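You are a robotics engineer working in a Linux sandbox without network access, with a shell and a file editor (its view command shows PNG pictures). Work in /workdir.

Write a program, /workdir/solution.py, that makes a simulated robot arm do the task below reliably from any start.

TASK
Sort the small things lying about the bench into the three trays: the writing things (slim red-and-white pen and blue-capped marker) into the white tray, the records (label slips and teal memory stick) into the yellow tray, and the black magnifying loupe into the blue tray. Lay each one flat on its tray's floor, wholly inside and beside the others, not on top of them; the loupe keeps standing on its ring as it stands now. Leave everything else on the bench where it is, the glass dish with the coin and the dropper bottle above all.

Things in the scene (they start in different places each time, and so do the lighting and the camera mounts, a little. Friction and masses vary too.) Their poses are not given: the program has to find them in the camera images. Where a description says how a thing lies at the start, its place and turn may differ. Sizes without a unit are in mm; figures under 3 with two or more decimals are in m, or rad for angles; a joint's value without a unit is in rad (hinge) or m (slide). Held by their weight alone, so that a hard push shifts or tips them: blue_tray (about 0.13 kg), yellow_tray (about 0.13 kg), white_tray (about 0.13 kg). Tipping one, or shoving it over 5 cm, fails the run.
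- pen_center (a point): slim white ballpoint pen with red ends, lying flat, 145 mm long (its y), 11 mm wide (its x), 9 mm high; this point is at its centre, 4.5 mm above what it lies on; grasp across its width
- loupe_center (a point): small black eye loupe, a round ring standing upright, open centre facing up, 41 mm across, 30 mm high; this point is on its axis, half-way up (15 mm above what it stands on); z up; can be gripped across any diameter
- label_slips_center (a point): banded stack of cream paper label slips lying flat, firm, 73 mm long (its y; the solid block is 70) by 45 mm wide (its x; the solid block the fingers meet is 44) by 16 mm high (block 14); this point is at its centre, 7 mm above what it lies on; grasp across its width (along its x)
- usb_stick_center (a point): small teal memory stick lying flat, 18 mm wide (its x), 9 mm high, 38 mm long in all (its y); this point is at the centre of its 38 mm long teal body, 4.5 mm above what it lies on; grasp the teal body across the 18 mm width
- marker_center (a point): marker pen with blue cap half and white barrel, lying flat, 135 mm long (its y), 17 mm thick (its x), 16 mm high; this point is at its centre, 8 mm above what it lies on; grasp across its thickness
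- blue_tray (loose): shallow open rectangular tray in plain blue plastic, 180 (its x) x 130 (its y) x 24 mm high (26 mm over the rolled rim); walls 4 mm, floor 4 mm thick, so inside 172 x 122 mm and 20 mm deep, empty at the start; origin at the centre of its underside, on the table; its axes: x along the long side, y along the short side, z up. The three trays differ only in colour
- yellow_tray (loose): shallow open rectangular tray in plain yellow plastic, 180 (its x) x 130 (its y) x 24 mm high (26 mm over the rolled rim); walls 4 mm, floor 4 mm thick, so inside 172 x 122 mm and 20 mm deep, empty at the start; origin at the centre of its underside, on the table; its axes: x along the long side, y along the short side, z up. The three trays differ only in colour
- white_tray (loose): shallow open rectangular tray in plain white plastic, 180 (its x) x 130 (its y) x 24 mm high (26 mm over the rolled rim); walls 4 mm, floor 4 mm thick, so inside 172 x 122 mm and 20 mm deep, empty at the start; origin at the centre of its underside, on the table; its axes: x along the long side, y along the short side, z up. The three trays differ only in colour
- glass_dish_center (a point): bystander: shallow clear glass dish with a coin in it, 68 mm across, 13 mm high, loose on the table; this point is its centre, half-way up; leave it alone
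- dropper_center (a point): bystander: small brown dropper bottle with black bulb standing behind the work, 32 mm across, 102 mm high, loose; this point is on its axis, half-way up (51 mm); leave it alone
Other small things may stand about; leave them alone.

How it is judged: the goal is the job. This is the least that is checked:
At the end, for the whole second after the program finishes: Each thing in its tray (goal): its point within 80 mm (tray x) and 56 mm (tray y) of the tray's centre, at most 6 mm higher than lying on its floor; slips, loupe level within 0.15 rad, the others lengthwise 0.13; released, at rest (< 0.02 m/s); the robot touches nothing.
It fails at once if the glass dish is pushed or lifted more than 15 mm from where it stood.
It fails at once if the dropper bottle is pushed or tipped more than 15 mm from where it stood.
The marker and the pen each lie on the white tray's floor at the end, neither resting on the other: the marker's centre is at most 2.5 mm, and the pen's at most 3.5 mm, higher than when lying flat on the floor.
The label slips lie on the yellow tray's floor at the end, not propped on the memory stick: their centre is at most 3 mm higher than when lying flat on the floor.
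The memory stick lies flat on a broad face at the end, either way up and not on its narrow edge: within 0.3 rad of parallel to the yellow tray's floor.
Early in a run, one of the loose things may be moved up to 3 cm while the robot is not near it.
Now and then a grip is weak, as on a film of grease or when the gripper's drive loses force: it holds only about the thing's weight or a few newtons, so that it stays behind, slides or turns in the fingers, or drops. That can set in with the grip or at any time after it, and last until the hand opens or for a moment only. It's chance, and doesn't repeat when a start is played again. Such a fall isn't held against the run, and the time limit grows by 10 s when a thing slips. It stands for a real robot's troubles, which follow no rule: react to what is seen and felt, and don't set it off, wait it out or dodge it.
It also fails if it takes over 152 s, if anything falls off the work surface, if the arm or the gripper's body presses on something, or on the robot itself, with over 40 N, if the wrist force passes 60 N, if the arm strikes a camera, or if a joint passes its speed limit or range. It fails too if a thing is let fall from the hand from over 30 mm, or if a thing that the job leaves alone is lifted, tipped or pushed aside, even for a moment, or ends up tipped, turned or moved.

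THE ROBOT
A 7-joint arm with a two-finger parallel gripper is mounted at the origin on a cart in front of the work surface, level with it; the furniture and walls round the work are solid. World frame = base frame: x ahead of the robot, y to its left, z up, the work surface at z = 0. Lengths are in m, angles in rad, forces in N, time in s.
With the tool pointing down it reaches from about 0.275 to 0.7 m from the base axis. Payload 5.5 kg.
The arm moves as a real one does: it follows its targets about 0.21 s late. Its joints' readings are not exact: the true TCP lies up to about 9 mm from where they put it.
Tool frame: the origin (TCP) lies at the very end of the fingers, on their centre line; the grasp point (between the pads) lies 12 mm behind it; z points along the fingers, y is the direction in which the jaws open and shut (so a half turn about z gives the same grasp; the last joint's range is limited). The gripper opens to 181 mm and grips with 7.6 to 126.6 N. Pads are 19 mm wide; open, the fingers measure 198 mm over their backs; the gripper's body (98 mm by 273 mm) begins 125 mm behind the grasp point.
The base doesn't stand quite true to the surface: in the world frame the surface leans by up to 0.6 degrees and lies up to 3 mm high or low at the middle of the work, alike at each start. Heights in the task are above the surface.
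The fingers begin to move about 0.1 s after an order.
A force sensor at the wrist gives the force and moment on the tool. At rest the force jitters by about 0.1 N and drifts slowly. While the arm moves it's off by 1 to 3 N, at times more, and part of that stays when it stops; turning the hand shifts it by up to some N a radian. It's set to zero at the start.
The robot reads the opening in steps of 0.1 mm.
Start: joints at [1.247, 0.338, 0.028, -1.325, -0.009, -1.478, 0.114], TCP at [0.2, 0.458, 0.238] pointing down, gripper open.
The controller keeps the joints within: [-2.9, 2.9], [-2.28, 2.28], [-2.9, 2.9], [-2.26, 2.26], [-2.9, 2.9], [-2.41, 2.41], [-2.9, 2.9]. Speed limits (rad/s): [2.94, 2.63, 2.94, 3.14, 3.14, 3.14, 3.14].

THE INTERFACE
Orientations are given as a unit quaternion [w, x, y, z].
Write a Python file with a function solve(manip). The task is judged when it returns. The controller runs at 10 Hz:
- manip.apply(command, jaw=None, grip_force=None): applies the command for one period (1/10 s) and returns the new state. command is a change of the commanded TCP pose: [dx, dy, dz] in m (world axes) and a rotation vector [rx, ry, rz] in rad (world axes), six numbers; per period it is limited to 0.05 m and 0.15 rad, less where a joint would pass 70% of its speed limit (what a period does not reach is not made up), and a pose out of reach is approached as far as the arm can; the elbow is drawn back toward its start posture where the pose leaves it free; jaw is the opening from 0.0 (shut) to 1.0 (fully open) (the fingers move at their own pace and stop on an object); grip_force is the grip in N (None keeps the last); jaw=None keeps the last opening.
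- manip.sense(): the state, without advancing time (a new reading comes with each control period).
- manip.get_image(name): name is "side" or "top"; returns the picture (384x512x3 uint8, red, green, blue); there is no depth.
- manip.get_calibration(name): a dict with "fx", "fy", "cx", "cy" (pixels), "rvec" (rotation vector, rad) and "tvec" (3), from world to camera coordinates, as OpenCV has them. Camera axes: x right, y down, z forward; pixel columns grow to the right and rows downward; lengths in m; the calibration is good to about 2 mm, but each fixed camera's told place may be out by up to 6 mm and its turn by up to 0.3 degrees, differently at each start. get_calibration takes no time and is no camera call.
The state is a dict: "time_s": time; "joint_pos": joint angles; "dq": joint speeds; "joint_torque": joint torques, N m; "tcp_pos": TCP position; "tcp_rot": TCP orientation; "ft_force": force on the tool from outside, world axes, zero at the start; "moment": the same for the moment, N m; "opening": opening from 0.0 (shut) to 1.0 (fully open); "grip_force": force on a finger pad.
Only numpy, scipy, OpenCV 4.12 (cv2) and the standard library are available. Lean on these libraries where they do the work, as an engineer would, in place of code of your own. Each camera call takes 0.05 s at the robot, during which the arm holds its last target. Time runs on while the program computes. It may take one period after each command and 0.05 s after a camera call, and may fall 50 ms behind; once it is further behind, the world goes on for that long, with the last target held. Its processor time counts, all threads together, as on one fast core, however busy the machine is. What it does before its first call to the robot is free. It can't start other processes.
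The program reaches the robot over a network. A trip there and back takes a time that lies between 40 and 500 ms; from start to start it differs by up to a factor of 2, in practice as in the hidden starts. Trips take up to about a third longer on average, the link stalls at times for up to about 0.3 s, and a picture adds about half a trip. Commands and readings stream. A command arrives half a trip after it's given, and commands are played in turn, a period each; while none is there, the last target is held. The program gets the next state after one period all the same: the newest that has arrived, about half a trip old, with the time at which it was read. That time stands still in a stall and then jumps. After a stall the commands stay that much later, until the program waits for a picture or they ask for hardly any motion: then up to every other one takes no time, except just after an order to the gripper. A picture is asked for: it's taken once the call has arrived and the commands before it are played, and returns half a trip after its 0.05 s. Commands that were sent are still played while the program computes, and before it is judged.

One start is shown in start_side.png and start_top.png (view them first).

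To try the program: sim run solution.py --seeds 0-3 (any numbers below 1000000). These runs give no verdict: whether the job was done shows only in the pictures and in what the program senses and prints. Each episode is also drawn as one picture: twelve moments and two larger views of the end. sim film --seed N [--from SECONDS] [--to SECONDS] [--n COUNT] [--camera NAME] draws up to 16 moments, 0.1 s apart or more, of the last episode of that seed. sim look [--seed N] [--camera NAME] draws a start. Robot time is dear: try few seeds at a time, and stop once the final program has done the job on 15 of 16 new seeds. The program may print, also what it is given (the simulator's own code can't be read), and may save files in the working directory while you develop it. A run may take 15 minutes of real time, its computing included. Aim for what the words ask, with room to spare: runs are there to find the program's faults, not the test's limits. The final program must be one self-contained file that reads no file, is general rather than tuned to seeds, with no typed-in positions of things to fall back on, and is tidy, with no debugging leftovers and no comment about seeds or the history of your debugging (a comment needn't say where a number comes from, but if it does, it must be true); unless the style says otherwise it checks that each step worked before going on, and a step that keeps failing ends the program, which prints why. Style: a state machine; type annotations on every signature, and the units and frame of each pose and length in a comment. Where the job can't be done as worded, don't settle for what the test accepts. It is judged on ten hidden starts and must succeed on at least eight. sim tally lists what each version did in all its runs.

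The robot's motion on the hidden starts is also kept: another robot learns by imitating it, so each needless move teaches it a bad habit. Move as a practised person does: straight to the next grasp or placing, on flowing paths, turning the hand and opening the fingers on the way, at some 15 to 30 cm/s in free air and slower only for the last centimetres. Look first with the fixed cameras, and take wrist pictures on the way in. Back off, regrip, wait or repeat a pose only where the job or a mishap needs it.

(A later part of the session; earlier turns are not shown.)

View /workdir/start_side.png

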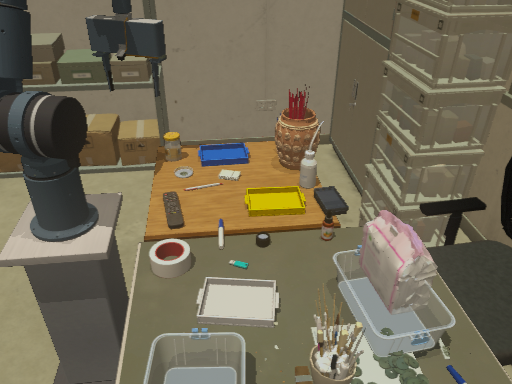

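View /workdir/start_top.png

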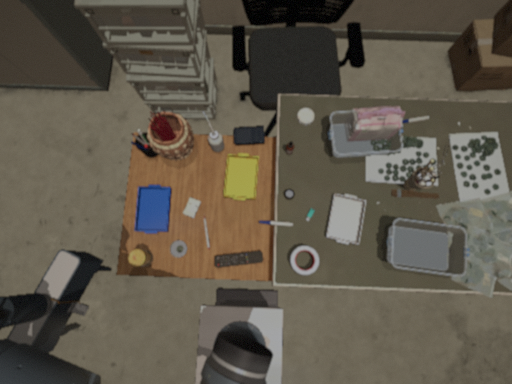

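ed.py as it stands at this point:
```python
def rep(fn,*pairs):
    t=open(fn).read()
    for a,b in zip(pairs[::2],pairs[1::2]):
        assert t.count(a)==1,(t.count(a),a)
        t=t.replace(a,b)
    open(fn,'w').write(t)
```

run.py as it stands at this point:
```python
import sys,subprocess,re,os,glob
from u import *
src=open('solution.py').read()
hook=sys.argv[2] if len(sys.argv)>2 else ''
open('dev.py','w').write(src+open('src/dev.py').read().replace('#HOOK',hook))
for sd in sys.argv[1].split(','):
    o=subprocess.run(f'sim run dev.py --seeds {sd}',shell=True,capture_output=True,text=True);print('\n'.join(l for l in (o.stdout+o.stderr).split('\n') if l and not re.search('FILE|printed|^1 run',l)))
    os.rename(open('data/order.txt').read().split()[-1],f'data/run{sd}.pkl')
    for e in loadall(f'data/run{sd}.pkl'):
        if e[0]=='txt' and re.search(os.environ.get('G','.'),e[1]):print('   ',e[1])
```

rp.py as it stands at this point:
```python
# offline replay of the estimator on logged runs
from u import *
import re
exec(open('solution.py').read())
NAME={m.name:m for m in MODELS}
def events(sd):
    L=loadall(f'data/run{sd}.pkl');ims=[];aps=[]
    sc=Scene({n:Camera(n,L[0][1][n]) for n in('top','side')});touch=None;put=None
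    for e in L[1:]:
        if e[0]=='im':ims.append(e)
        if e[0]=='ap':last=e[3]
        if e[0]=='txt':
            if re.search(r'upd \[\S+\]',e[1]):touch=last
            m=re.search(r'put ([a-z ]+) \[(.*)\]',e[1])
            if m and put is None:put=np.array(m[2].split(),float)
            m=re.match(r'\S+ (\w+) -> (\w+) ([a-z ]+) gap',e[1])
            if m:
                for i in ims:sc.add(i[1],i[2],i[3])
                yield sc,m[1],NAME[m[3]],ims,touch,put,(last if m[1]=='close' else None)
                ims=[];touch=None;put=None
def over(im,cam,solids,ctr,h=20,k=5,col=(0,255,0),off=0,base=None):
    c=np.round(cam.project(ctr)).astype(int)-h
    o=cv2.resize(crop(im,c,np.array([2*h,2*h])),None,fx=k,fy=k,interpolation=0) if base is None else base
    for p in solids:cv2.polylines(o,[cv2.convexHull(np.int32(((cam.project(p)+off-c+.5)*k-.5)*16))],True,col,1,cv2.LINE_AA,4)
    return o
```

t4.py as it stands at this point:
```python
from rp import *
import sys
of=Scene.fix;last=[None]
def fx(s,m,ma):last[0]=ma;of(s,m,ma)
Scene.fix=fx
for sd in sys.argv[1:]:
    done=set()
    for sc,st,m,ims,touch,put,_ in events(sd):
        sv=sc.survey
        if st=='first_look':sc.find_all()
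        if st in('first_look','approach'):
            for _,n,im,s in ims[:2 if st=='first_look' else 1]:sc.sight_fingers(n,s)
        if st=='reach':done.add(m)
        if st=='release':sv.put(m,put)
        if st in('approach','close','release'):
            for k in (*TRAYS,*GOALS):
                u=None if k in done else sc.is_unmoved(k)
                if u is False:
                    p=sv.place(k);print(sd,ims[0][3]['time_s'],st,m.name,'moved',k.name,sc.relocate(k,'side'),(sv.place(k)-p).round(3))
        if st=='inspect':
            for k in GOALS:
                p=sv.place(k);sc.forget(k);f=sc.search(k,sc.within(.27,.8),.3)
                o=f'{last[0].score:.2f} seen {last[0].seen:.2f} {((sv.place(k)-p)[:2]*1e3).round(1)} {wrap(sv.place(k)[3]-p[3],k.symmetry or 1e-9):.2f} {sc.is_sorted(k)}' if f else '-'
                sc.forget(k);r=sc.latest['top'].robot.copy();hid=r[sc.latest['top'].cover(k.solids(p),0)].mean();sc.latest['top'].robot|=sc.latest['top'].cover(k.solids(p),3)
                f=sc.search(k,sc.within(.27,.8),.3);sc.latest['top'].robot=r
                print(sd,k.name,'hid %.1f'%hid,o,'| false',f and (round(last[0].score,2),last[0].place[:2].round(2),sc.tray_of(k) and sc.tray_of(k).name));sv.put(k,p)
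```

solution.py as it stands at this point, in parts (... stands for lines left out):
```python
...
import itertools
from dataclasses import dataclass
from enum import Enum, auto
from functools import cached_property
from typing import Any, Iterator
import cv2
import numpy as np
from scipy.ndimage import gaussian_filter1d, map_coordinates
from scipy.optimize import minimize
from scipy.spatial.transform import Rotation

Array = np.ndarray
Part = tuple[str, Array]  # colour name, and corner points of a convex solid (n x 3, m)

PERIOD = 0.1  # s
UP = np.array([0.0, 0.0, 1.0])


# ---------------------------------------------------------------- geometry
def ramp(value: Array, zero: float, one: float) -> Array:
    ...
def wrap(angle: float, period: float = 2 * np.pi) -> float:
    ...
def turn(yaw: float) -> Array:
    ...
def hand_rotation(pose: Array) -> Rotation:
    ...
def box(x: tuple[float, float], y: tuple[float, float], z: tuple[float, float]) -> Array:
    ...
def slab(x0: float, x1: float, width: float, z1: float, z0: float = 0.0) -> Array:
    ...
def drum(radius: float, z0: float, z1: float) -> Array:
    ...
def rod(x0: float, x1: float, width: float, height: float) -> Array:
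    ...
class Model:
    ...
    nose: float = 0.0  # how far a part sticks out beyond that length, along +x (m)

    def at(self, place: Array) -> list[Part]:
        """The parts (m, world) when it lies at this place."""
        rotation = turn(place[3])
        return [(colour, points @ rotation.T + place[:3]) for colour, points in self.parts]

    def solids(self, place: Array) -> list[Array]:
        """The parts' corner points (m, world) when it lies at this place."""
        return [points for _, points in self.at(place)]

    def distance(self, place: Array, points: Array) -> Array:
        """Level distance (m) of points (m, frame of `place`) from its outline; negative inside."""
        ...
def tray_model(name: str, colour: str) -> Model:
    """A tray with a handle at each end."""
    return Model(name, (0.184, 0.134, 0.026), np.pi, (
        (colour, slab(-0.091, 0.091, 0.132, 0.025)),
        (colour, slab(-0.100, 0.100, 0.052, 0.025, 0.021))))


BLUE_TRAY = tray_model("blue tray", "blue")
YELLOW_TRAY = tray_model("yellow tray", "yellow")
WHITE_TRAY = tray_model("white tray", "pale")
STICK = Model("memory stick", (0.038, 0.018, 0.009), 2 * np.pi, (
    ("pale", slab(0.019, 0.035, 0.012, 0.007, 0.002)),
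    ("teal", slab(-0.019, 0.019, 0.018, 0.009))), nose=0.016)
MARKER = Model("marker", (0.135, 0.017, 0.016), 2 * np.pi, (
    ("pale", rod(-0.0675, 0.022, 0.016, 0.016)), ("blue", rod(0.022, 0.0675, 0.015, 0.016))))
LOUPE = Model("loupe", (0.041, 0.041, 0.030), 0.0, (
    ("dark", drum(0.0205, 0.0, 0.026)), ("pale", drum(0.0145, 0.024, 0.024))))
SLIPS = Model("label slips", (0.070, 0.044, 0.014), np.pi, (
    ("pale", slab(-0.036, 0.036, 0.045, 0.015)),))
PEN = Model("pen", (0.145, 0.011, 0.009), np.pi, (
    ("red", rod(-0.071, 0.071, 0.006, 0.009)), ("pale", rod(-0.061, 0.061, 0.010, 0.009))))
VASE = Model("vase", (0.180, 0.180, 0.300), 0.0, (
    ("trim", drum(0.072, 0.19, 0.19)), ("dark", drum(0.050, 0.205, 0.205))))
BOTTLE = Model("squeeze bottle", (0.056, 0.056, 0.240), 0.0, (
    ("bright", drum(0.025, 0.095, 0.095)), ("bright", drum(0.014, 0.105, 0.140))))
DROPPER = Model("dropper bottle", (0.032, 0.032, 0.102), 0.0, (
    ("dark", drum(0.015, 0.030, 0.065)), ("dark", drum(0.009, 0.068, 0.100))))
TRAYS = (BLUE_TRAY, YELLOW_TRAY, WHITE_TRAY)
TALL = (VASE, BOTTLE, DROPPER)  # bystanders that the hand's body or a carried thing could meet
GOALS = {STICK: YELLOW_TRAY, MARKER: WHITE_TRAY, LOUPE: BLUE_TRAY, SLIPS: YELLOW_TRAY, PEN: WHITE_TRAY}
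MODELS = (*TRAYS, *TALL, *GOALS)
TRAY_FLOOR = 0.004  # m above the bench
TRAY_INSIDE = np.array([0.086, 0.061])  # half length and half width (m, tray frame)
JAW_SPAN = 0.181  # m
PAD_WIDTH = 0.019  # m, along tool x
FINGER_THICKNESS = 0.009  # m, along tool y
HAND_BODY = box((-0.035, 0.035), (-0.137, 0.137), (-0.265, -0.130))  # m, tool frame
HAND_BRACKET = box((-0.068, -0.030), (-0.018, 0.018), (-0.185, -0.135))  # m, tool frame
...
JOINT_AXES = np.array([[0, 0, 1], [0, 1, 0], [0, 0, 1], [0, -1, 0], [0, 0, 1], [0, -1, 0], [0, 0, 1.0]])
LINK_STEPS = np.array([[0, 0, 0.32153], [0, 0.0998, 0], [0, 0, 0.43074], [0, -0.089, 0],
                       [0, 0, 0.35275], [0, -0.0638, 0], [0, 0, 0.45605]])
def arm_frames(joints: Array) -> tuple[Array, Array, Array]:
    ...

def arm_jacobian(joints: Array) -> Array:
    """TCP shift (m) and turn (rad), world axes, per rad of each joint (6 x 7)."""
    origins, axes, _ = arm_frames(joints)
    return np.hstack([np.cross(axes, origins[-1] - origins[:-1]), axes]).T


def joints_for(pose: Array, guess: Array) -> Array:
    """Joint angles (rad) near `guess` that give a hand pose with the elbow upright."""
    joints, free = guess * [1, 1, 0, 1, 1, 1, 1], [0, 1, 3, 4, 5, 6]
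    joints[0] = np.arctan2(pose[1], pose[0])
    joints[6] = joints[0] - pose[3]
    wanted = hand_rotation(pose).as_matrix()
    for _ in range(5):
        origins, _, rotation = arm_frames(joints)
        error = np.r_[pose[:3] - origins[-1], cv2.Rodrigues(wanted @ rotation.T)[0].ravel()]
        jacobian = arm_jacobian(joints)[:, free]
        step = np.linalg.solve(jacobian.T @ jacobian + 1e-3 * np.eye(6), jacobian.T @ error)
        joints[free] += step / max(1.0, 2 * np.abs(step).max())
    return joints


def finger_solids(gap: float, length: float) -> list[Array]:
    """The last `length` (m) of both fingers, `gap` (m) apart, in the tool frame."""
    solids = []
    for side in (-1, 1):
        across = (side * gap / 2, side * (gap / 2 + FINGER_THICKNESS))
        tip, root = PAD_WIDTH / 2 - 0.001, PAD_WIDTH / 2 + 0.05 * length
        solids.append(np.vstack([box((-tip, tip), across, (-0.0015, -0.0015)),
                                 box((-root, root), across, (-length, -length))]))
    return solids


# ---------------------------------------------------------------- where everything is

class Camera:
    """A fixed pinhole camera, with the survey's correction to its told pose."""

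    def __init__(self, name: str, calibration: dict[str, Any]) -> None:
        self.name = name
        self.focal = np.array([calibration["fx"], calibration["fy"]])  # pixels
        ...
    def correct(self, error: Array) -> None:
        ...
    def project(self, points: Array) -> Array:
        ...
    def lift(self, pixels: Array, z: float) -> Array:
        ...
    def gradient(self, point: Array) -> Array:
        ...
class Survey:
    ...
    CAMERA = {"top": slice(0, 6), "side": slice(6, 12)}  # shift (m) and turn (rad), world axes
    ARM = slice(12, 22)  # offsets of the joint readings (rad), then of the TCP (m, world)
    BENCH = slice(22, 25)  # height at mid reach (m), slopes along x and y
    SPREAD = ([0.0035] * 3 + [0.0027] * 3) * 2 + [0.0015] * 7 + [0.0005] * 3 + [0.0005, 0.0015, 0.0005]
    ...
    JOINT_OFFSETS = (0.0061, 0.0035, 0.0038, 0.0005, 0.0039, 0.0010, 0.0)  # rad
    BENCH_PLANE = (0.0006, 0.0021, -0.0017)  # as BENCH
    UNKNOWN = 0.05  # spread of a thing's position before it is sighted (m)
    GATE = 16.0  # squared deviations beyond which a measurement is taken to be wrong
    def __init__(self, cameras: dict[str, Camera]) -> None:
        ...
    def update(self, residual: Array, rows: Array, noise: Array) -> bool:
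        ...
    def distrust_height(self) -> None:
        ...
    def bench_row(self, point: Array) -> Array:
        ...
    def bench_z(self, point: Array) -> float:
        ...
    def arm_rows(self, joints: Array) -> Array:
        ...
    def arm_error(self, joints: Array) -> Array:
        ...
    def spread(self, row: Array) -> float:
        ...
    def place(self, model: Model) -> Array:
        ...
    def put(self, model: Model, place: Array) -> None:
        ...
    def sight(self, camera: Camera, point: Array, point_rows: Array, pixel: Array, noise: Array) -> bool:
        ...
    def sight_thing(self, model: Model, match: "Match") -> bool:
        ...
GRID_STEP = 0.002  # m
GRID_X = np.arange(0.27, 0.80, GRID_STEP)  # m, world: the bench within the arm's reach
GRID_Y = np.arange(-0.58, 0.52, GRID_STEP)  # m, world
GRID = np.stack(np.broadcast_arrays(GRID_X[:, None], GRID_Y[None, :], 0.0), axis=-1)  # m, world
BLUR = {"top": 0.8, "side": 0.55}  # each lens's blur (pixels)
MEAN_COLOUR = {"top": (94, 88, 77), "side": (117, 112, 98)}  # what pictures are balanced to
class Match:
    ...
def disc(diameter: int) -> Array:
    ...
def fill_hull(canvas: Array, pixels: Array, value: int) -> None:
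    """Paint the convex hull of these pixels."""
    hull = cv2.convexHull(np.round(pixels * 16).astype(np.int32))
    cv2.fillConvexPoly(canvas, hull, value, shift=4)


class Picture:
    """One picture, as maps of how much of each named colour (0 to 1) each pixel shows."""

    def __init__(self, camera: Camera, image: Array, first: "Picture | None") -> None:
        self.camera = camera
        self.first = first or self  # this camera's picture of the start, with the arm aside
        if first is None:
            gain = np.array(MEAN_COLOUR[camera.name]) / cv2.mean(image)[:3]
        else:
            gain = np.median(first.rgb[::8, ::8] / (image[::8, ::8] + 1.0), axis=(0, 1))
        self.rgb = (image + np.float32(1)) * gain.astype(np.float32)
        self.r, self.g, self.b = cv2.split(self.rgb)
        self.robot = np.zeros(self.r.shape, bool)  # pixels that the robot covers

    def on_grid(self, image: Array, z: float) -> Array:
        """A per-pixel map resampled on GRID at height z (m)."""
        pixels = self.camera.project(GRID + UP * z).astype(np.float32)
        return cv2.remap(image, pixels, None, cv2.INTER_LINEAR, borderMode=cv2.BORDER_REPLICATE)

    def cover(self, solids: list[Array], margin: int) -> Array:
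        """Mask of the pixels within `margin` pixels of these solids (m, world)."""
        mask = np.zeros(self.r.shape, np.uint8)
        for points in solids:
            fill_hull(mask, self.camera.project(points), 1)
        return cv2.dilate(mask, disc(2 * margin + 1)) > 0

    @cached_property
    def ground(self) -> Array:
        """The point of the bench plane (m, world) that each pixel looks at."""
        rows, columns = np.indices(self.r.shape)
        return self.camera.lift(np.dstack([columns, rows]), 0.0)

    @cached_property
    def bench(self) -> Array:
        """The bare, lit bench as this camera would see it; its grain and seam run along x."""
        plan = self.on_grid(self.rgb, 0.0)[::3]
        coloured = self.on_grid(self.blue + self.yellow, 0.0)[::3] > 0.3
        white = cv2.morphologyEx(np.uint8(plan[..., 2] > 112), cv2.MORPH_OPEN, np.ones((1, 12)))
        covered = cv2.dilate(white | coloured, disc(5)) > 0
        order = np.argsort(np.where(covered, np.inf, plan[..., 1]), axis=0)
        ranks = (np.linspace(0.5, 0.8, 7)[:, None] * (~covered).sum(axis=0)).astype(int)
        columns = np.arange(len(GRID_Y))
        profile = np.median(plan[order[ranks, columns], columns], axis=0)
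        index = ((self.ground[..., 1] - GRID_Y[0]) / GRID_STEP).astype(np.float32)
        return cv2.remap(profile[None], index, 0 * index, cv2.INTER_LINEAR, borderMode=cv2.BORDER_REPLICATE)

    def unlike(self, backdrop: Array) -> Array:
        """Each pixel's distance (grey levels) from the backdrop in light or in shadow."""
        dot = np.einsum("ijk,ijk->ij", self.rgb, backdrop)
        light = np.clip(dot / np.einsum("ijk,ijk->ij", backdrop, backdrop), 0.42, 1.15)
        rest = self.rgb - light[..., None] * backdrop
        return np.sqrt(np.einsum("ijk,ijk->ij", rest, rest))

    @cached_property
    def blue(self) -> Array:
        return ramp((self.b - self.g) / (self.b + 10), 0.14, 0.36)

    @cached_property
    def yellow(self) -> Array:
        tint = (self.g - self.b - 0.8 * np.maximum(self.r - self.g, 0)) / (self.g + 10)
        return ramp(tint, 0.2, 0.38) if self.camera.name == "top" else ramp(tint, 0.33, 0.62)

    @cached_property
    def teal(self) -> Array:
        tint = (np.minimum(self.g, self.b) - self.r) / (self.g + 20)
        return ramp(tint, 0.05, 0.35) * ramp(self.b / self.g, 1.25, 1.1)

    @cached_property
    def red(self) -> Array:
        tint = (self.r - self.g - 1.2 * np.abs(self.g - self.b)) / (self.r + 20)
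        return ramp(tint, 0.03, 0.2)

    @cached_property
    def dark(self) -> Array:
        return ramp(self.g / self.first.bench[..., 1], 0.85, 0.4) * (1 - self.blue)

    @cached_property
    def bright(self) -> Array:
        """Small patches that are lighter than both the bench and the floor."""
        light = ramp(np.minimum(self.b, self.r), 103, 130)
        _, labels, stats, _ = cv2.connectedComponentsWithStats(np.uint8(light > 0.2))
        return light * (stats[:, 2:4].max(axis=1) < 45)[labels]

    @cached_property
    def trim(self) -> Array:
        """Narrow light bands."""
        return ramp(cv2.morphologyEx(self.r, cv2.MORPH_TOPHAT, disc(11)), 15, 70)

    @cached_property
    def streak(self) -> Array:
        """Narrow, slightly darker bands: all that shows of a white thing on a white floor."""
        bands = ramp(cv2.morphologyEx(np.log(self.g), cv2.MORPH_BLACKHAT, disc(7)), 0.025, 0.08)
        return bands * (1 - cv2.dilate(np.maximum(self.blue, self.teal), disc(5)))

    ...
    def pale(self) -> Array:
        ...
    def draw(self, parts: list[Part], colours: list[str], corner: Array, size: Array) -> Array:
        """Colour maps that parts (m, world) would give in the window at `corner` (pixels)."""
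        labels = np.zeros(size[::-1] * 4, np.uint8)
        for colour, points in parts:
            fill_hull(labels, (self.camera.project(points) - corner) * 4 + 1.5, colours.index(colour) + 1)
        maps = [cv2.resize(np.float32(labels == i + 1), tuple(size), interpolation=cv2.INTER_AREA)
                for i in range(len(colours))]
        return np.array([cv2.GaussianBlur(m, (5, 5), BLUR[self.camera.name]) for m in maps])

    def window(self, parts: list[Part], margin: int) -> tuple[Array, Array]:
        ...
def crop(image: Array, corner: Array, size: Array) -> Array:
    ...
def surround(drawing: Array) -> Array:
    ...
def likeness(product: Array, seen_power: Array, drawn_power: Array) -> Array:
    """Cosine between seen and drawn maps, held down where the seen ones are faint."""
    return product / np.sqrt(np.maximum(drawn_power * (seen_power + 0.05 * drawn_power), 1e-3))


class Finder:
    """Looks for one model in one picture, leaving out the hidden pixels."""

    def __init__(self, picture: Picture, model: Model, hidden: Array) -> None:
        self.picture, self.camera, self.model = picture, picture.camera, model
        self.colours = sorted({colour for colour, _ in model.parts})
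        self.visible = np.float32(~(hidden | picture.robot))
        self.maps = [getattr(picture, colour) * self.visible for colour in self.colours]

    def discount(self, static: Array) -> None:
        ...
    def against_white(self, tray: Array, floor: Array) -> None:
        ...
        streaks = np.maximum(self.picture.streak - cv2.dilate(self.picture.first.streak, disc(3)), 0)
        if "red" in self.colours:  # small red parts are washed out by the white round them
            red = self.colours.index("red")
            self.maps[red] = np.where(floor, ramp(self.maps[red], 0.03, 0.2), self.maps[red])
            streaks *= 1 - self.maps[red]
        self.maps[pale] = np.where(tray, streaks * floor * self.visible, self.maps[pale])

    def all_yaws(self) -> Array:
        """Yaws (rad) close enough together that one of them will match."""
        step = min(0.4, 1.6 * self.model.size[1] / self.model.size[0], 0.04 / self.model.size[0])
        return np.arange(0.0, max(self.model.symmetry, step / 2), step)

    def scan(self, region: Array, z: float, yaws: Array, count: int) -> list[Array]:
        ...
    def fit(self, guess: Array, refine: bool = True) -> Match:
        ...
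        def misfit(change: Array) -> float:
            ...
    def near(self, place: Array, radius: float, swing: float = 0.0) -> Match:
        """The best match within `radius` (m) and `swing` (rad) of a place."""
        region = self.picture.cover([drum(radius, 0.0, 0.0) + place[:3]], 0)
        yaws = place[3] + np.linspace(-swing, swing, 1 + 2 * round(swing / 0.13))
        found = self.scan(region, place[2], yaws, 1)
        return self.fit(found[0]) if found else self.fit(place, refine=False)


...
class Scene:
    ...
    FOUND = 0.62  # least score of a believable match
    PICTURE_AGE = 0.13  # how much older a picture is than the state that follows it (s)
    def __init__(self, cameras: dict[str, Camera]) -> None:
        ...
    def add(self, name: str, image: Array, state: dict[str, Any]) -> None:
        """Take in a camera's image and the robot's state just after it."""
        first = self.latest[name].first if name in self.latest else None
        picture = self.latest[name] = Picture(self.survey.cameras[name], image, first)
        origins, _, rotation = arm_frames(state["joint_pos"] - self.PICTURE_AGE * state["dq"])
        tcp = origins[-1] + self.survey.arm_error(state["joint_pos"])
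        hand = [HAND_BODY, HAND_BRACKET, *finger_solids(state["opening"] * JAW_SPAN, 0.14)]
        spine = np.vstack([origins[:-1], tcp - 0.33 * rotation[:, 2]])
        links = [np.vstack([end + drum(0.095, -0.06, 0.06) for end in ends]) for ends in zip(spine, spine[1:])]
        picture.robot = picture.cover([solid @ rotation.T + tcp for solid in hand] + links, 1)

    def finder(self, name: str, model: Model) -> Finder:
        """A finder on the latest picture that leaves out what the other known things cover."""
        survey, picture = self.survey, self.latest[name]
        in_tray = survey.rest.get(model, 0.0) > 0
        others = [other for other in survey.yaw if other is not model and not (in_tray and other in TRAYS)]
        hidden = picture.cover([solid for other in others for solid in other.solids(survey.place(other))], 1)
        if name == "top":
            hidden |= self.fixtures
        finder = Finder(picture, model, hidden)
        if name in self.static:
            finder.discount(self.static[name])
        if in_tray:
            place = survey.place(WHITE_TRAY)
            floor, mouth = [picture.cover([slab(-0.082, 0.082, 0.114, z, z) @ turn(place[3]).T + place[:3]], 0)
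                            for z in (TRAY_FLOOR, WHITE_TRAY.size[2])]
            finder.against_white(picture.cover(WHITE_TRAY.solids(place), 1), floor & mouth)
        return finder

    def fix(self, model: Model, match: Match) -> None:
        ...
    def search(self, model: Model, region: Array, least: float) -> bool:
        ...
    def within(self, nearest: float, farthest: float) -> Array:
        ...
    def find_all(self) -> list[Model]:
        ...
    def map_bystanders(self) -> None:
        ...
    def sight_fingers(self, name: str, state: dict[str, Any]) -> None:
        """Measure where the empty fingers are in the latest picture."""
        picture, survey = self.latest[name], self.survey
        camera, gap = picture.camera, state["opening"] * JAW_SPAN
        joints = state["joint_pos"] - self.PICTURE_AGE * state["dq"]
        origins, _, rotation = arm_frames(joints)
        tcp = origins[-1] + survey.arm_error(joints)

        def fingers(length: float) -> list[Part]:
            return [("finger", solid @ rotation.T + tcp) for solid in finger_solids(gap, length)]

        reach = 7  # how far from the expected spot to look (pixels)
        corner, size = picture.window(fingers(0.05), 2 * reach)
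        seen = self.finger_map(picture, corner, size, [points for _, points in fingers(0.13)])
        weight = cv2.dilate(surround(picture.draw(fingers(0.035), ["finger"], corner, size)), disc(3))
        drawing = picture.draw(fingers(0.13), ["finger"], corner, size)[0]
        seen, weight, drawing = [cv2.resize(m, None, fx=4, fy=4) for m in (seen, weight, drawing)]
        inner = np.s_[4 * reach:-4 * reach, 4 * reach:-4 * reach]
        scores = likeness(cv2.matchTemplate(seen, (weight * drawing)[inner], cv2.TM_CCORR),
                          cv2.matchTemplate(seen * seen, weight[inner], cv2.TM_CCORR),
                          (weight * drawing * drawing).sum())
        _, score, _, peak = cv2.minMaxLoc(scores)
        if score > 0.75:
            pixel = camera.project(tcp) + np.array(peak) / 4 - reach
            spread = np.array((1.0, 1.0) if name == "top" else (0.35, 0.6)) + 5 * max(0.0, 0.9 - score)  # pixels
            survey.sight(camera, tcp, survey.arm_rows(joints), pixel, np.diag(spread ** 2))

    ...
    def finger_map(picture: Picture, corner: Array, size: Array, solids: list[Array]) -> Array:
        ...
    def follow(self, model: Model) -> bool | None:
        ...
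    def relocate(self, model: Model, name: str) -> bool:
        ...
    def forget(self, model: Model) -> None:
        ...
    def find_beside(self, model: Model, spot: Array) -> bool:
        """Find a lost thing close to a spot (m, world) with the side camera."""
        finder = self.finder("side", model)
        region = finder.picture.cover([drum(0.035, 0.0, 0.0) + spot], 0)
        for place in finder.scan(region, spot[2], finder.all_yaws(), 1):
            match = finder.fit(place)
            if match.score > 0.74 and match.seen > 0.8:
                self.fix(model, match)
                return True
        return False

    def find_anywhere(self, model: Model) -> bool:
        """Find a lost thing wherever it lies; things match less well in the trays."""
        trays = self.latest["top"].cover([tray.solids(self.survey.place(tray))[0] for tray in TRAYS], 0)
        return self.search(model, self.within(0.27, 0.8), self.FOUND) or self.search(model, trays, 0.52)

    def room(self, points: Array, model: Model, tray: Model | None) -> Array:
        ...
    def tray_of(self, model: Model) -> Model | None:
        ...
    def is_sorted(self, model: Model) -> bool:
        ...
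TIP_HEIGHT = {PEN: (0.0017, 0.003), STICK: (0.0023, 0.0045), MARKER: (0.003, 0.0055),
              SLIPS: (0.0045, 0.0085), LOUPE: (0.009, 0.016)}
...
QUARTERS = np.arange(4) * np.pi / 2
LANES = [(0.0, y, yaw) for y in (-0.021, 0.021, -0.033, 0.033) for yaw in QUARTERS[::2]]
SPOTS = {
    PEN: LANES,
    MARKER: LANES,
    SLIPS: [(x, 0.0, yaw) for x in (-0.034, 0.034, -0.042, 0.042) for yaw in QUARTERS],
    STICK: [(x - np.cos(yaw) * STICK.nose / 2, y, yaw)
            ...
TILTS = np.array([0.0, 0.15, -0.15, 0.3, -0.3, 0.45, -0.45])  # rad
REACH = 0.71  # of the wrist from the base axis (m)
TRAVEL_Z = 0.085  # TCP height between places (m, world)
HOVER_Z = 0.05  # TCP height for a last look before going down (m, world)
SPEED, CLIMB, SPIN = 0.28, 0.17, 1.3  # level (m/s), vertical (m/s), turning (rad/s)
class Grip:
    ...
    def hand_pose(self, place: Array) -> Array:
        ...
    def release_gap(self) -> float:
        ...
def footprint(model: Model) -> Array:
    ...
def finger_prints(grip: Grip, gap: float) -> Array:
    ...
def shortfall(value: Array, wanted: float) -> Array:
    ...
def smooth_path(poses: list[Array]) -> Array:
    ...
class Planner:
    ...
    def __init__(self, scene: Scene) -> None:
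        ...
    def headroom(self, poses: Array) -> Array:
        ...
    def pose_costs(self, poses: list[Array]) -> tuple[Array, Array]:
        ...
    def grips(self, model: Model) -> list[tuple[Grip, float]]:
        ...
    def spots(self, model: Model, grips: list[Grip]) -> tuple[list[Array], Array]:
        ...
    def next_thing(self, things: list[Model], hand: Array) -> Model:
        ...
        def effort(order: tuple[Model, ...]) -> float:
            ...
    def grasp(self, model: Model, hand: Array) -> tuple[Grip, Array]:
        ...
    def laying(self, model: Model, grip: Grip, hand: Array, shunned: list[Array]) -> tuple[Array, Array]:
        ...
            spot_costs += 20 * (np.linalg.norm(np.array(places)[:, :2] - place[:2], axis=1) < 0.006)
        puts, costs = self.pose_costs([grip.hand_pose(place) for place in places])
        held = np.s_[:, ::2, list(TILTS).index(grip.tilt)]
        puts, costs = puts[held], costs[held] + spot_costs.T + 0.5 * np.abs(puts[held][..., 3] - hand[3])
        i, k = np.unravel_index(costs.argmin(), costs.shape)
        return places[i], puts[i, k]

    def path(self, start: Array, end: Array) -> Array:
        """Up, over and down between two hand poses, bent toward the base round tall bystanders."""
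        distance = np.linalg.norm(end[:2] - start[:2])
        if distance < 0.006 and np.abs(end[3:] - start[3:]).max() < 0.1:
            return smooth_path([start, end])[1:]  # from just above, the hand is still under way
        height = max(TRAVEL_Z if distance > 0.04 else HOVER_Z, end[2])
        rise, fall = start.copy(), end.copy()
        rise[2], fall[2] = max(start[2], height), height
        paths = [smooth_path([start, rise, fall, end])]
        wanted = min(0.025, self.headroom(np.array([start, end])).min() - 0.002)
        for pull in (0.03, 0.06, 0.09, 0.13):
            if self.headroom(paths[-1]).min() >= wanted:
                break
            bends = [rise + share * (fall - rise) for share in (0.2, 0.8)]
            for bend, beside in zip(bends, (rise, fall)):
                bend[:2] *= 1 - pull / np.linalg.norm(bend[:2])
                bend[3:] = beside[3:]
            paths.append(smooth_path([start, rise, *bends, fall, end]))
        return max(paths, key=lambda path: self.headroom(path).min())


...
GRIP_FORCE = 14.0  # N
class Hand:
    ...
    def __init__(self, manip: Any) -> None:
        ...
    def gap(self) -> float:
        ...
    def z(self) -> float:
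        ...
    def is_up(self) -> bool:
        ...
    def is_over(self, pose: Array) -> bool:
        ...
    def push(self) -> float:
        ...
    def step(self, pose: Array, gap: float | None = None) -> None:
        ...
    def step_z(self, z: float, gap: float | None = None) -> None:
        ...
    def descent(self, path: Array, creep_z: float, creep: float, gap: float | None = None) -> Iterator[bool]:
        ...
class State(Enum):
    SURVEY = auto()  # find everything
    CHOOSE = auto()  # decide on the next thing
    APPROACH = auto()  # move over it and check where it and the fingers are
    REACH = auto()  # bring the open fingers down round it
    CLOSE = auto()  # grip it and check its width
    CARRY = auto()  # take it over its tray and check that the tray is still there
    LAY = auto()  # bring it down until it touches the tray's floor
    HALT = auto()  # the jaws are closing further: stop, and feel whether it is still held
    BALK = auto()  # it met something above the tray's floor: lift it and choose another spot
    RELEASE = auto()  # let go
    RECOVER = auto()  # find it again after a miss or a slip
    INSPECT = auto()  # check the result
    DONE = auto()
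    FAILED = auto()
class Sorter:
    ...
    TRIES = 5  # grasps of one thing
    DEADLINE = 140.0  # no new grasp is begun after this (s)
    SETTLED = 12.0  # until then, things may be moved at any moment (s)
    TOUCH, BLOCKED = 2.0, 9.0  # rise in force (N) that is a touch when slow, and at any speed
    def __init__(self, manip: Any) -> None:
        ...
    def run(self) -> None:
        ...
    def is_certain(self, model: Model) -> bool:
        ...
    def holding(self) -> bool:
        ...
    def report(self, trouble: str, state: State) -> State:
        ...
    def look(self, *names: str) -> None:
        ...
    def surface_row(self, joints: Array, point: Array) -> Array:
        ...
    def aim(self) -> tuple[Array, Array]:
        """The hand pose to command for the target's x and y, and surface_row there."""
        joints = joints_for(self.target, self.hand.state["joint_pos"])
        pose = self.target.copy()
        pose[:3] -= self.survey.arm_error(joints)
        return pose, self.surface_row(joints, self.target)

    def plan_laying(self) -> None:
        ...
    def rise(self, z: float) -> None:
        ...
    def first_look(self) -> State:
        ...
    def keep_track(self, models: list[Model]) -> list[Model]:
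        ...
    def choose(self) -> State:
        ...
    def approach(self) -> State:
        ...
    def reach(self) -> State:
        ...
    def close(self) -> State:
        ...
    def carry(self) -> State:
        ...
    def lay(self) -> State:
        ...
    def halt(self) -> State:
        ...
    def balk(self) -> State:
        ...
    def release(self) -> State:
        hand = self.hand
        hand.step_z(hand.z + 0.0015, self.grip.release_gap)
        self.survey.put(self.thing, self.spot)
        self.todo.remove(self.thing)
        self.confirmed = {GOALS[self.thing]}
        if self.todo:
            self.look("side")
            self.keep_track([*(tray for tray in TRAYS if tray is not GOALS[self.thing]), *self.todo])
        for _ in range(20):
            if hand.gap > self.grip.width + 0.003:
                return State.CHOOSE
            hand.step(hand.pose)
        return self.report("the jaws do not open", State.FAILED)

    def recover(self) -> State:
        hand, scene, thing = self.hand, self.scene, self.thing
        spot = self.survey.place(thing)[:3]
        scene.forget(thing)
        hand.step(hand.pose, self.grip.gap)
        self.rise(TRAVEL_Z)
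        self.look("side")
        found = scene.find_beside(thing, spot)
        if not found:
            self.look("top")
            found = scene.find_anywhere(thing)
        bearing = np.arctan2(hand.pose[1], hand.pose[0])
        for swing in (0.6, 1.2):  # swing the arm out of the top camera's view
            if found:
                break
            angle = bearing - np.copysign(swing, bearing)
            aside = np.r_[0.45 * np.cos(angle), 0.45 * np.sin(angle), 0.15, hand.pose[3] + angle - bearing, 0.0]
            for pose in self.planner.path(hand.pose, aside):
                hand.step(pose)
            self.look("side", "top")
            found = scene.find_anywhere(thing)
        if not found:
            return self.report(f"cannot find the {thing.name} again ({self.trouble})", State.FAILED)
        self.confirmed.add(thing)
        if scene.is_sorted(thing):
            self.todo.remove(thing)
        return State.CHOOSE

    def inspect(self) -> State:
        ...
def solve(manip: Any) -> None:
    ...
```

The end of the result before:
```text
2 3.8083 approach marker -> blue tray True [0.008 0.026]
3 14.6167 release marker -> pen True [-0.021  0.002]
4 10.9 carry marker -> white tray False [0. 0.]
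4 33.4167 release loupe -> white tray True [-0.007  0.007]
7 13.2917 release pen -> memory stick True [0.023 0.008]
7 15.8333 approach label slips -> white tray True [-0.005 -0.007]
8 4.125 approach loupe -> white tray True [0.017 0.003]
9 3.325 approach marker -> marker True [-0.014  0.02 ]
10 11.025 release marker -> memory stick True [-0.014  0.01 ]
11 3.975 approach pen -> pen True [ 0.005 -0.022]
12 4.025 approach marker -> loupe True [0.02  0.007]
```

```bash
cd /workdir; python3 - <<'E'
from ed import rep
rep('solution.py','hand.step_z(hand.z + 0.0015, self.grip.release_gap)','hand.step_z(hand.z + 0.004, self.grip.release_gap)  # take the load off the tray')
E
cat > hook.txt <<'E'
_done=set();_oh=Sorter.holding.fget
    def _h(s):
        h=s.hand;over=np.linalg.norm(h.pose[:2]-s.target[:2])<.01
        if s.thing not in _done and (over and h.z<.04 if s.thing in LATE else h.pose[2]>.02):
            _done.add(s.thing);h.step(h.pose,s.grip.width+.01);h.step(h.pose);h.step(h.pose,0.)
        return _oh(s)
    Sorter.holding=property(_h)
E
export G='upd \[\S+\]|!!!|FIX|GONE|close|recover|halt'
python3 run.py 5 "LATE=(PEN,STICK);$(cat hook.txt)"; python3 run.py 14 "LATE=(MARKER,LOUPE,SLIPS);$(cat hook.txt)"
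```

```text
seed 5: ran (45.04 s, 1.48 s of it while the program computed)
  peaks (forces smoothed over 0.04 s; joint_speed as a share of its limit): {'wrist_N': 31.89, 'joint_speed': 0.22}
    8.8 s: the marker slipped out
    19.3 s: the jaws closed to 1 mm on the marker
    36.1 s: the jaws closed to 1 mm on the marker
    Stopped: cannot find the marker again (the jaws closed to 1 mm on the marker).
seed 5 drawn, picture: /workdir/pics/film_32_5.png
    3.6   FIX loupe side [0.575, -0.327, 0.001, 0.0] 1.0 1.0
    6.9   upd [-0.21] True 0.0003
    7.5 close -> CARRY marker gap 15.3 z 3.8 
    8.8 !!! the marker slipped out
    8.8 halt -> RECOVER marker gap 0.5 z 61.4 
    10.2   FIX marker top [0.673, -0.501, 0.004, 2.988] 0.63 0.86
    10.2 recover -> CHOOSE marker gap 45.0 z 85.2 
    19.3 !!! the jaws closed to 1 mm on the marker
    19.3 close -> RECOVER marker gap 0.5 z 12.1 
    24.6   FIX marker top [0.672, -0.502, 0.004, 3.005] 0.63 0.86
    24.6 recover -> CHOOSE marker gap 23.0 z 151.9 
    35.6   upd [-1.11] True 0.0003
    36.1 !!! the jaws closed to 1 mm on the marker
    36.1 close -> RECOVER marker gap 1.1 z 7.2 
    43.7 !!! cannot find the marker again (the jaws closed to 1 mm on the marker)
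    43.7 recover -> FAILED marker gap 23.0 z 150.1 
seed 14: ran (60.09 s, 1.32 s of it while the program computed)
  peaks (forces smoothed over 0.04 s; joint_speed as a share of its limit): {'wrist_N': 49.17, 'joint_speed': 0.37}
    25.4 s: the memory stick slipped out
    37.1 s: the loupe slipped out
    48.0 s: the pen slipped out
    All five things are in their trays.
seed 14 drawn, picture: /workdir/pics/film_33_14.png
    7.3   upd [0.21] True 0.0003
    7.8 close -> CARRY marker gap 15.1 z 6.5 
    12.2   upd [2.56] True 0.0012
    12.6   FIX yellow tray side [0.506, -0.427, 0.001, 0.09] 1.0 1.0
    15.2 close -> LAY label slips gap 44.9 z 8.2 
    20.1   upd [-0.14] True 0.0012
    24.1 close -> LAY memory stick gap 17.8 z 7.3 
    25.4 !!! the memory stick slipped out
    25.4 halt -> RECOVER memory stick gap 0.5 z 60.4 
    26.5   FIX memory stick side [0.674, -0.216, 0.001, 2.322] 0.92 1.0
    26.5 recover -> CHOOSE memory stick gap 46.0 z 83.7 
    28.6 close -> LAY memory stick gap 17.8 z 7.5 
    32.0   upd [-0.76] True 0.0012
    36.0 close -> CARRY loupe gap 39.8 z 14.1 
    37.1 !!! the loupe slipped out
    37.1 halt -> RECOVER loupe gap 0.5 z 74.1 
    37.5   FIX loupe side [0.617, -0.276, 0.001, 0.0] 0.81 1.0
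    37.5 recover -> CHOOSE loupe gap 14.0 z 80.1 
    39.2 close -> CARRY loupe gap 40.2 z 14.5 
    43.1   upd [2.8] True 0.0012
    46.7 close -> CARRY pen gap 8.8 z 6.4 
    48.0 !!! the pen slipped out
    48.0 halt -> RECOVER pen gap 0.5 z 61.4 
    49.3   FIX pen side [0.473, -0.12, 0.001, 1.662] 0.74 1.0
    49.3 recover -> CHOOSE pen gap 39.0 z 84.8 
    51.4 close -> CARRY pen gap 8.0 z 6.8 
    56.4   upd [-0.8] True 0.0012
    58.5   FIX memory stick top [0.551, -0.422, 0.004, 1.6] 0.69 1.0
    58.6   FIX loupe top [0.619, 0.047, 0.004, 0.0] 0.76 1.0
    58.7   FIX label slips top [0.472, -0.433, 0.004, 1.674] 0.96 1.0
```

```bash
cd /workdir; cp data/run5.pkl data/run5x.pkl; cp data/run14.pkl data/run14x.pkl; cat > t6.py <<'E'
from rp import *
L=loadall('data/run5x.pkl');sc=Scene({n:Camera(n,L[0][1][n]) for n in('top','side')});o=[]
I=[e for e in L if e[0]=='im']
for e in I[:2]:sc.add(*e[1:])
sc.find_all();p=sc.survey.place(MARKER);print(p);sc.forget(MARKER)
for e in I[2:]:
    sc.add(*e[1:]);t=e[3]['time_s']
    if 9<t<11 or (e[1]=='top' and t>22):
        f=sc.finder(e[1],MARKER);m=f.near(p,.03,.3);print(t,e[1],m.score,m.seen,m.place.round(3),np.median(f.picture.rgb/(e[2]+1.),axis=(0,1)))
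        v=np.uint8(np.dstack([f.maps[1],1-f.visible,f.maps[0]])*[255,90,255]);o.append(np.hstack([e[2][90:330,80:480],v[90:330,80:480]]))
o+=[o[0]*0]*(len(o)%2)
save('m.png',np.vstack([np.hstack(o[i:i+2]) for i in range(0,len(o),2)]))
E
python3 t6.py
```

View /workdir/m.png

```text
[0.44951316 0.15267473 0.00025158 4.2886464 ]
9.975 side 0.6900822520256042 1.0 [0.471 0.141 0.    4.282] [0.97270906 0.98442978 0.98976147]
10.1667 top 0.0007792069227434695 0.15894882380962372 [0.45  0.153 0.    4.289] [1.00682045 1.0000609  0.97684258]
24.45 top 0.0 0.0 [0.45  0.153 0.    4.289] [1.01926184 1.01289354 0.99303062]
37.9417 top 0.5624425411224365 1.0 [0.471 0.144 0.    4.268] [0.96022701 0.95372779 0.93065519]
41.3833 top 0.0 0.0 [0.45  0.153 0.    4.289] [1.01923084 1.01416433 0.99259812]
43.5333 top 0.5676283240318298 1.0 [0.471 0.144 0.    4.268] [1.00682045 1.0000609  0.97702067]
```

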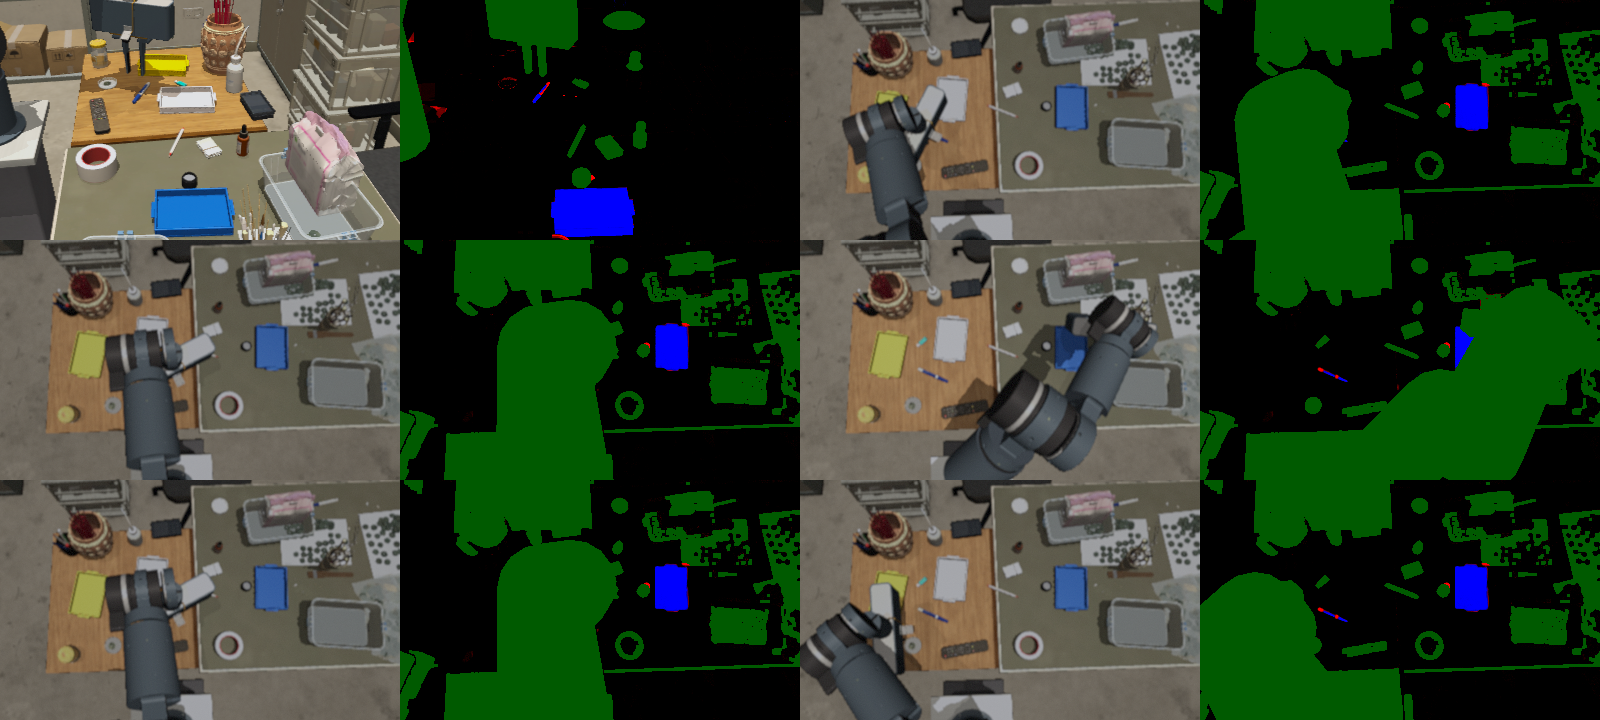

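```bash
cd /workdir; python3 - <<'E'
from ed import rep
t=open('solution.py').read()
i=t.index('    def __init__(self, picture: Picture, model: Model, hidden');j=t.index('    def all_yaws(')
t=t[:i]+'''    def __init__(self, picture: Picture, model: Model, maps: list[Array], hidden: Array) -> None:
        self.picture, self.camera, self.model, self.colours = picture, picture.camera, model, model.colours
        self.visible = np.float32(~(hidden | picture.robot))
        self.maps = [np.float32(colour_map * self.visible) for colour_map in maps]

'''+t[j:]
i=t.index('        finder = Finder(picture, model, hidden)\n');j=t.index('    def fix(')
t=t[:i]+'''        return Finder(picture, model, [self.colour_map(picture, colour, in_tray) for colour in model.colours], hidden)

    def colour_map(self, picture: Picture, colour: str, in_tray: bool) -> Array:
        """A picture's map of a colour without the fixed background and, if asked, without the trays."""
        if colour == "barrel":  # white or blue, as the marker's label may face any way
            return np.minimum(sum(self.colour_map(picture, name, in_tray) for name in ("pale", "blue")), 1)
        shown = getattr(picture, colour)
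        if self.static:
            shown = np.maximum(shown - getattr(picture.first, colour) * self.static[picture.camera.name], 0)
        for tray in TRAYS if in_tray else ():
            place = self.survey.place(tray)
            if colour in tray.colours:
                floor, mouth = [picture.cover([slab(-0.082, 0.082, 0.114, z, z) @ turn(place[3]).T + place[:3]], 0)
                                for z in (TRAY_FLOOR, tray.size[2])]
                streaks = np.maximum(picture.streak - cv2.dilate(picture.first.streak, disc(3)), 0)
                shown = np.where(picture.cover(tray.solids(place), 1), streaks * floor * mouth, shown)
            elif colour == "red" and tray is WHITE_TRAY:
                shown = np.where(picture.cover(tray.solids(place), 0), picture.pink, shown)
        return shown

'''+t[j:]
i=t.index('    def streak(');j=t.index('    @cached_property\n    def pale(')
t=t[:i]+'''    def pink(self) -> Array:
        """Small red parts, washed out by white round them."""
        return ramp(self.red, 0.03, 0.2)

    @cached_property
    def streak(self) -> Array:
        """Narrow, darker bands: all that shows of white on white, or of blue on blue."""
        depth = cv2.morphologyEx(np.log(self.g), cv2.MORPH_BLACKHAT, disc(7))
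        plain = (1 - cv2.dilate(np.maximum(self.blue, self.teal), disc(5))) * (1 - self.pink)
        return ramp(depth, 0.025, 0.08) * plain + ramp(depth, 0.1, 0.3) * cv2.erode(self.blue, disc(5))

'''+t[j:]
i=t.index('    def find_anywhere(');j=t.index('    def room(')
t=t[:i]+'''    def find_along(self, model: Model, trail: Array, radius: float) -> bool:
        """Find a lost thing within `radius` (m) of a trail (m, world); things match less well in the trays."""
        picture = self.latest["top"]
        region = picture.cover([swath(trail, radius)], 0) & self.within(0.27, 0.8)
        trays = picture.cover([tray.solids(self.survey.place(tray))[0] for tray in TRAYS], 0)
        return self.search(model, region, self.FOUND) or self.search(model, region & trays, 0.55)

'''+t[j:]
i=t.index('        found = scene.find_beside(thing, spot)');j=t.index('        if not found:\n            return self.report(f"cannot find the {thing')
t=t[:i]+'''        found = scene.find_beside(thing, trail[0])
        for radius, aside in zip((0.12, 0.5), () if found else self.planner.lookouts(hand.pose, trail)):
            for pose in self.planner.path(hand.pose, aside):
                hand.step(pose)
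            self.look("side", "top")
            found = scene.find_along(thing, trail, radius)
            if found:
                break
'''+t[j:]
i=t.index('        origins, _, rotation = arm_frames(state["joint_pos"] - self');j=t.index('    def finder(')
t=t[:i]+'''        joints = state["joint_pos"] - self.PICTURE_AGE * state["dq"]
        error = self.survey.arm_error(joints)
        picture.robot = picture.cover([solid + error for solid in robot_solids(joints, state["opening"] * JAW_SPAN)], 1)

'''+t[j:]
open('solution.py','w').write(t)
rep('solution.py','''    def solids(self''','''    @property
    def colours(self) -> list[str]:
        """The names of the colours that it shows."""
        return sorted({name for names, _ in self.parts for name in names.split()})

    def solids(self''','# colour name, and corner','# names of colours, and the corner',
'("pale", rod(-0.0675, 0.022, 0.016, 0.016)), ("blue", rod(','("barrel", rod(-0.0675, 0.022, 0.016, 0.016)), ("barrel blue", rod(',
'''        for colour, points in parts:
            fill_hull(labels, (self.camera.project(points) - corner) * 4 + 1.5, colours.index(colour) + 1)
        maps = [cv2.resize(np.float32(labels == i + 1),''','''        for names, points in parts:
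            bits = sum(1 << colours.index(name) for name in names.split())
            fill_hull(labels, (self.camera.project(points) - corner) * 4 + 1.5, bits)
        maps = [cv2.resize(np.float32(labels >> i & 1),''',
'''    return solids

''','''    return solids


def robot_solids(joints: Array, gap: float) -> list[Array]:
    """Solids (m, world) that enclose the robot at these joint angles (rad) and this opening (m)."""
    origins, _, rotation = arm_frames(joints)
    spine = np.vstack([origins[:-1], origins[-1] - 0.33 * rotation[:, 2]])
    links = [np.vstack([end + drum(0.095, -0.06, 0.06) for end in ends]) for ends in zip(spine, spine[1:])]
    return links + [solid @ rotation.T + origins[-1] for solid in (HAND_BODY, HAND_BRACKET, *finger_solids(gap, 0.14))]

''','''def rod(''','''def swath(points: Array, radius: float) -> Array:
    """A level patch that reaches `radius` (m) beyond these points (m, world)."""
    return np.vstack([drum(radius, 0.0, 0.0) + point for point in np.atleast_2d(points)])


def rod(''','[drum(radius, 0.0, 0.0) + place[:3]]','[swath(place[:3], radius)]','[drum(0.035, 0.0, 0.0) + spot]','[swath(spot, 0.045)]','match.score > 0.74','match.score > 0.7',
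'''        spot = self.survey.place(thing)[:3]
''','''        trail = np.array([self.survey.place(thing)[:3], hand.state["tcp_pos"] * [1, 1, 0]])  # m, world
''','''    def path(self''','''    def lookouts(self, hand: Array, trail: Array) -> list[Array]:
        """The nearest hand pose that leaves a trail (m, world) in the top camera's view, then one far from it."""
        picture, bearing = self.scene.latest["top"], np.arctan2(hand[1], hand[0])
        patch = picture.cover([swath(trail, 0.06)], 0)
        poses = [np.r_[0.42 * np.cos(angle), 0.42 * np.sin(angle), 0.16, hand[3] + angle - bearing, 0.0]
                 for angle in np.linspace(-1.2, 1.2, 13)]

        def cost(pose: Array) -> float:
            hidden = picture.cover(robot_solids(joints_for(pose), 0.0), 0)[patch].mean()
            return 5 * hidden + np.linalg.norm(pose[:2] - hand[:2])

        best = min(poses, key=cost)
        return [best, poses[0 if best[1] > 0 else -1]]

    def path(self''',
'''def joints_for(pose: Array, guess: Array) -> Array:
    """Joint angles (rad) near `guess` that give a hand pose with the elbow upright."""
    joints, free = guess * [1, 1, 0, 1, 1, 1, 1], [0, 1, 3, 4, 5, 6]
    joints[0] = np.arctan2(pose[1], pose[0])
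    joints[6] = joints[0] - pose[3]
''','''def joints_for(pose: Array) -> Array:
    """Joint angles (rad) that give a hand pose with the elbow upright."""
    bearing = np.arctan2(pose[1], pose[0])
    joints, free = np.array([bearing, 0.6, 0.0, -1.4, 0.0, -1.1, bearing - pose[3]]), [0, 1, 3, 4, 5, 6]
''','joints_for(self.target, self.hand.state["joint_pos"])','joints_for(self.target)',
'''            found = scene.find_along(thing, trail, radius)
''','''            found = scene.find_along(thing, trail, radius)
''','(0.12, 0.5)','(0.2, 0.5)',
'''        rise[2], fall[2] = max(start[2], height), height
''','''        rise[2], fall[2] = max(start[2], height), height
''')
E
sed -i 's/\[f.maps\[1\],1-f.visible,f.maps\[0\]\]/[f.maps[0],1-f.visible,f.maps[1]]/' t6.py; python3 t6.py; python3 tv.py | grep -o '^[0-9]* [0-9.]* \[[^]]*\]\|mark[^|]*' | paste - -; sed -i 's/sc.is_unmoved/sc.follow/' t4.py; python3 t4.py 2 8 11 0 1 9 4| grep 'marker hid\|pen hid'
```

```text
[0.45097805 0.15595742 0.00025364 4.29771439]
9.975 side 0.8268317580223083 1.0 [0.471 0.143 0.    4.272] [0.97270906 0.98442978 0.98976147]
10.1667 top 0.7606377005577087 0.1875622272491455 [0.481 0.146 0.    4.114] [1.00682045 1.0000609  0.97684258]
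24.45 top 0.0 0.0 [0.451 0.156 0.    4.298] [1.01926184 1.01289354 0.99303062]
37.9417 top 0.7563495635986328 1.0 [0.471 0.147 0.    4.265] [0.96022701 0.95372779 0.93065519]
41.3833 top 0.0 0.0 [0.451 0.156 0.    4.298] [1.01923084 1.01416433 0.99259812]
43.5333 top 0.7615419626235962 1.0 [0.471 0.147 0.    4.264] [1.00682045 1.0000609  0.97702067]
0 1.28 []	mark .92 .91 
1 1.26 []	mark .87 .90 
2 1.01 []	mark .92 .90 
3 1.21 []	mark .89 .89 
4 1.19 []	mark .91 .86 
5 1.29 []	mark .89 .91 
6 1.24 []	mark .85 .89 
7 0.84 []	mark .93 .93 
8 0.85 []	mark .90 .89 
9 1.2 []	mark .91 .87 
10 1.25 []	mark .87 .87 
11 1.15 []	mark .90 .81 
12 0.87 []	mark .90 .88 
13 1.15 []	mark .89 .88 
14 1.19 []	mark .91 .91 
15 1.19 []	mark .89 .91 
marker 16 [-0.2  0.3  0.6  0.2  0.5] [1.6 2.  2.3 0.9 1. ]	
2 marker hid 0.0 0.73 seen 1.00 [ 6.6 -3.5] -0.04 True | false False
2 pen hid 0.0 0.89 seen 1.00 [ 2.9 -6.4] 0.01 True | false False
8 marker hid 0.0 0.67 seen 1.00 [-2.7 -5. ] -0.09 True | false (0.41, array([0.51, 0.42]), None)
8 pen hid 0.0 0.71 seen 1.00 [ 0.9 -1.8] -0.01 True | false (0.44, array([0.49, 0.42]), None)
11 marker hid 0.0 0.77 seen 1.00 [-2.6 -6.6] -0.07 True | false False
11 pen hid 0.0 0.89 seen 1.00 [-0.9 -3.6] 0.01 True | false (0.68, array([ 0.71, -0.01]), 'white tray')
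0 marker hid 1.0 - | false False
0 pen hid 0.9 0.34 seen 1.00 [  80.5 -822.4] 1.44 False | false (0.34, array([ 0.59, -0.45]), None)
1 marker hid 0.8 0.42 seen 1.00 [  64.7 -495.1] -2.97 False | false (0.42, array([ 0.63, -0.08]), None)
1 pen hid 0.5 0.58 seen 1.00 [  58.9 -452.1] 0.17 False | false (0.58, array([ 0.63, -0.08]), None)
9 marker hid 0.7 - | false False
9 pen hid 0.9 0.40 seen 1.00 [-132.6 -914. ] 0.28 False | false (0.4, array([ 0.41, -0.49]), 'blue tray')
4 marker hid 0.6 - | false (0.33, array([ 0.6 , -0.08]), 'blue tray')
4 pen hid 0.8 0.44 seen 1.00 [  53.9 -487.5] 0.06 False | false (0.39, array([0.53, 0.01]), None)
```

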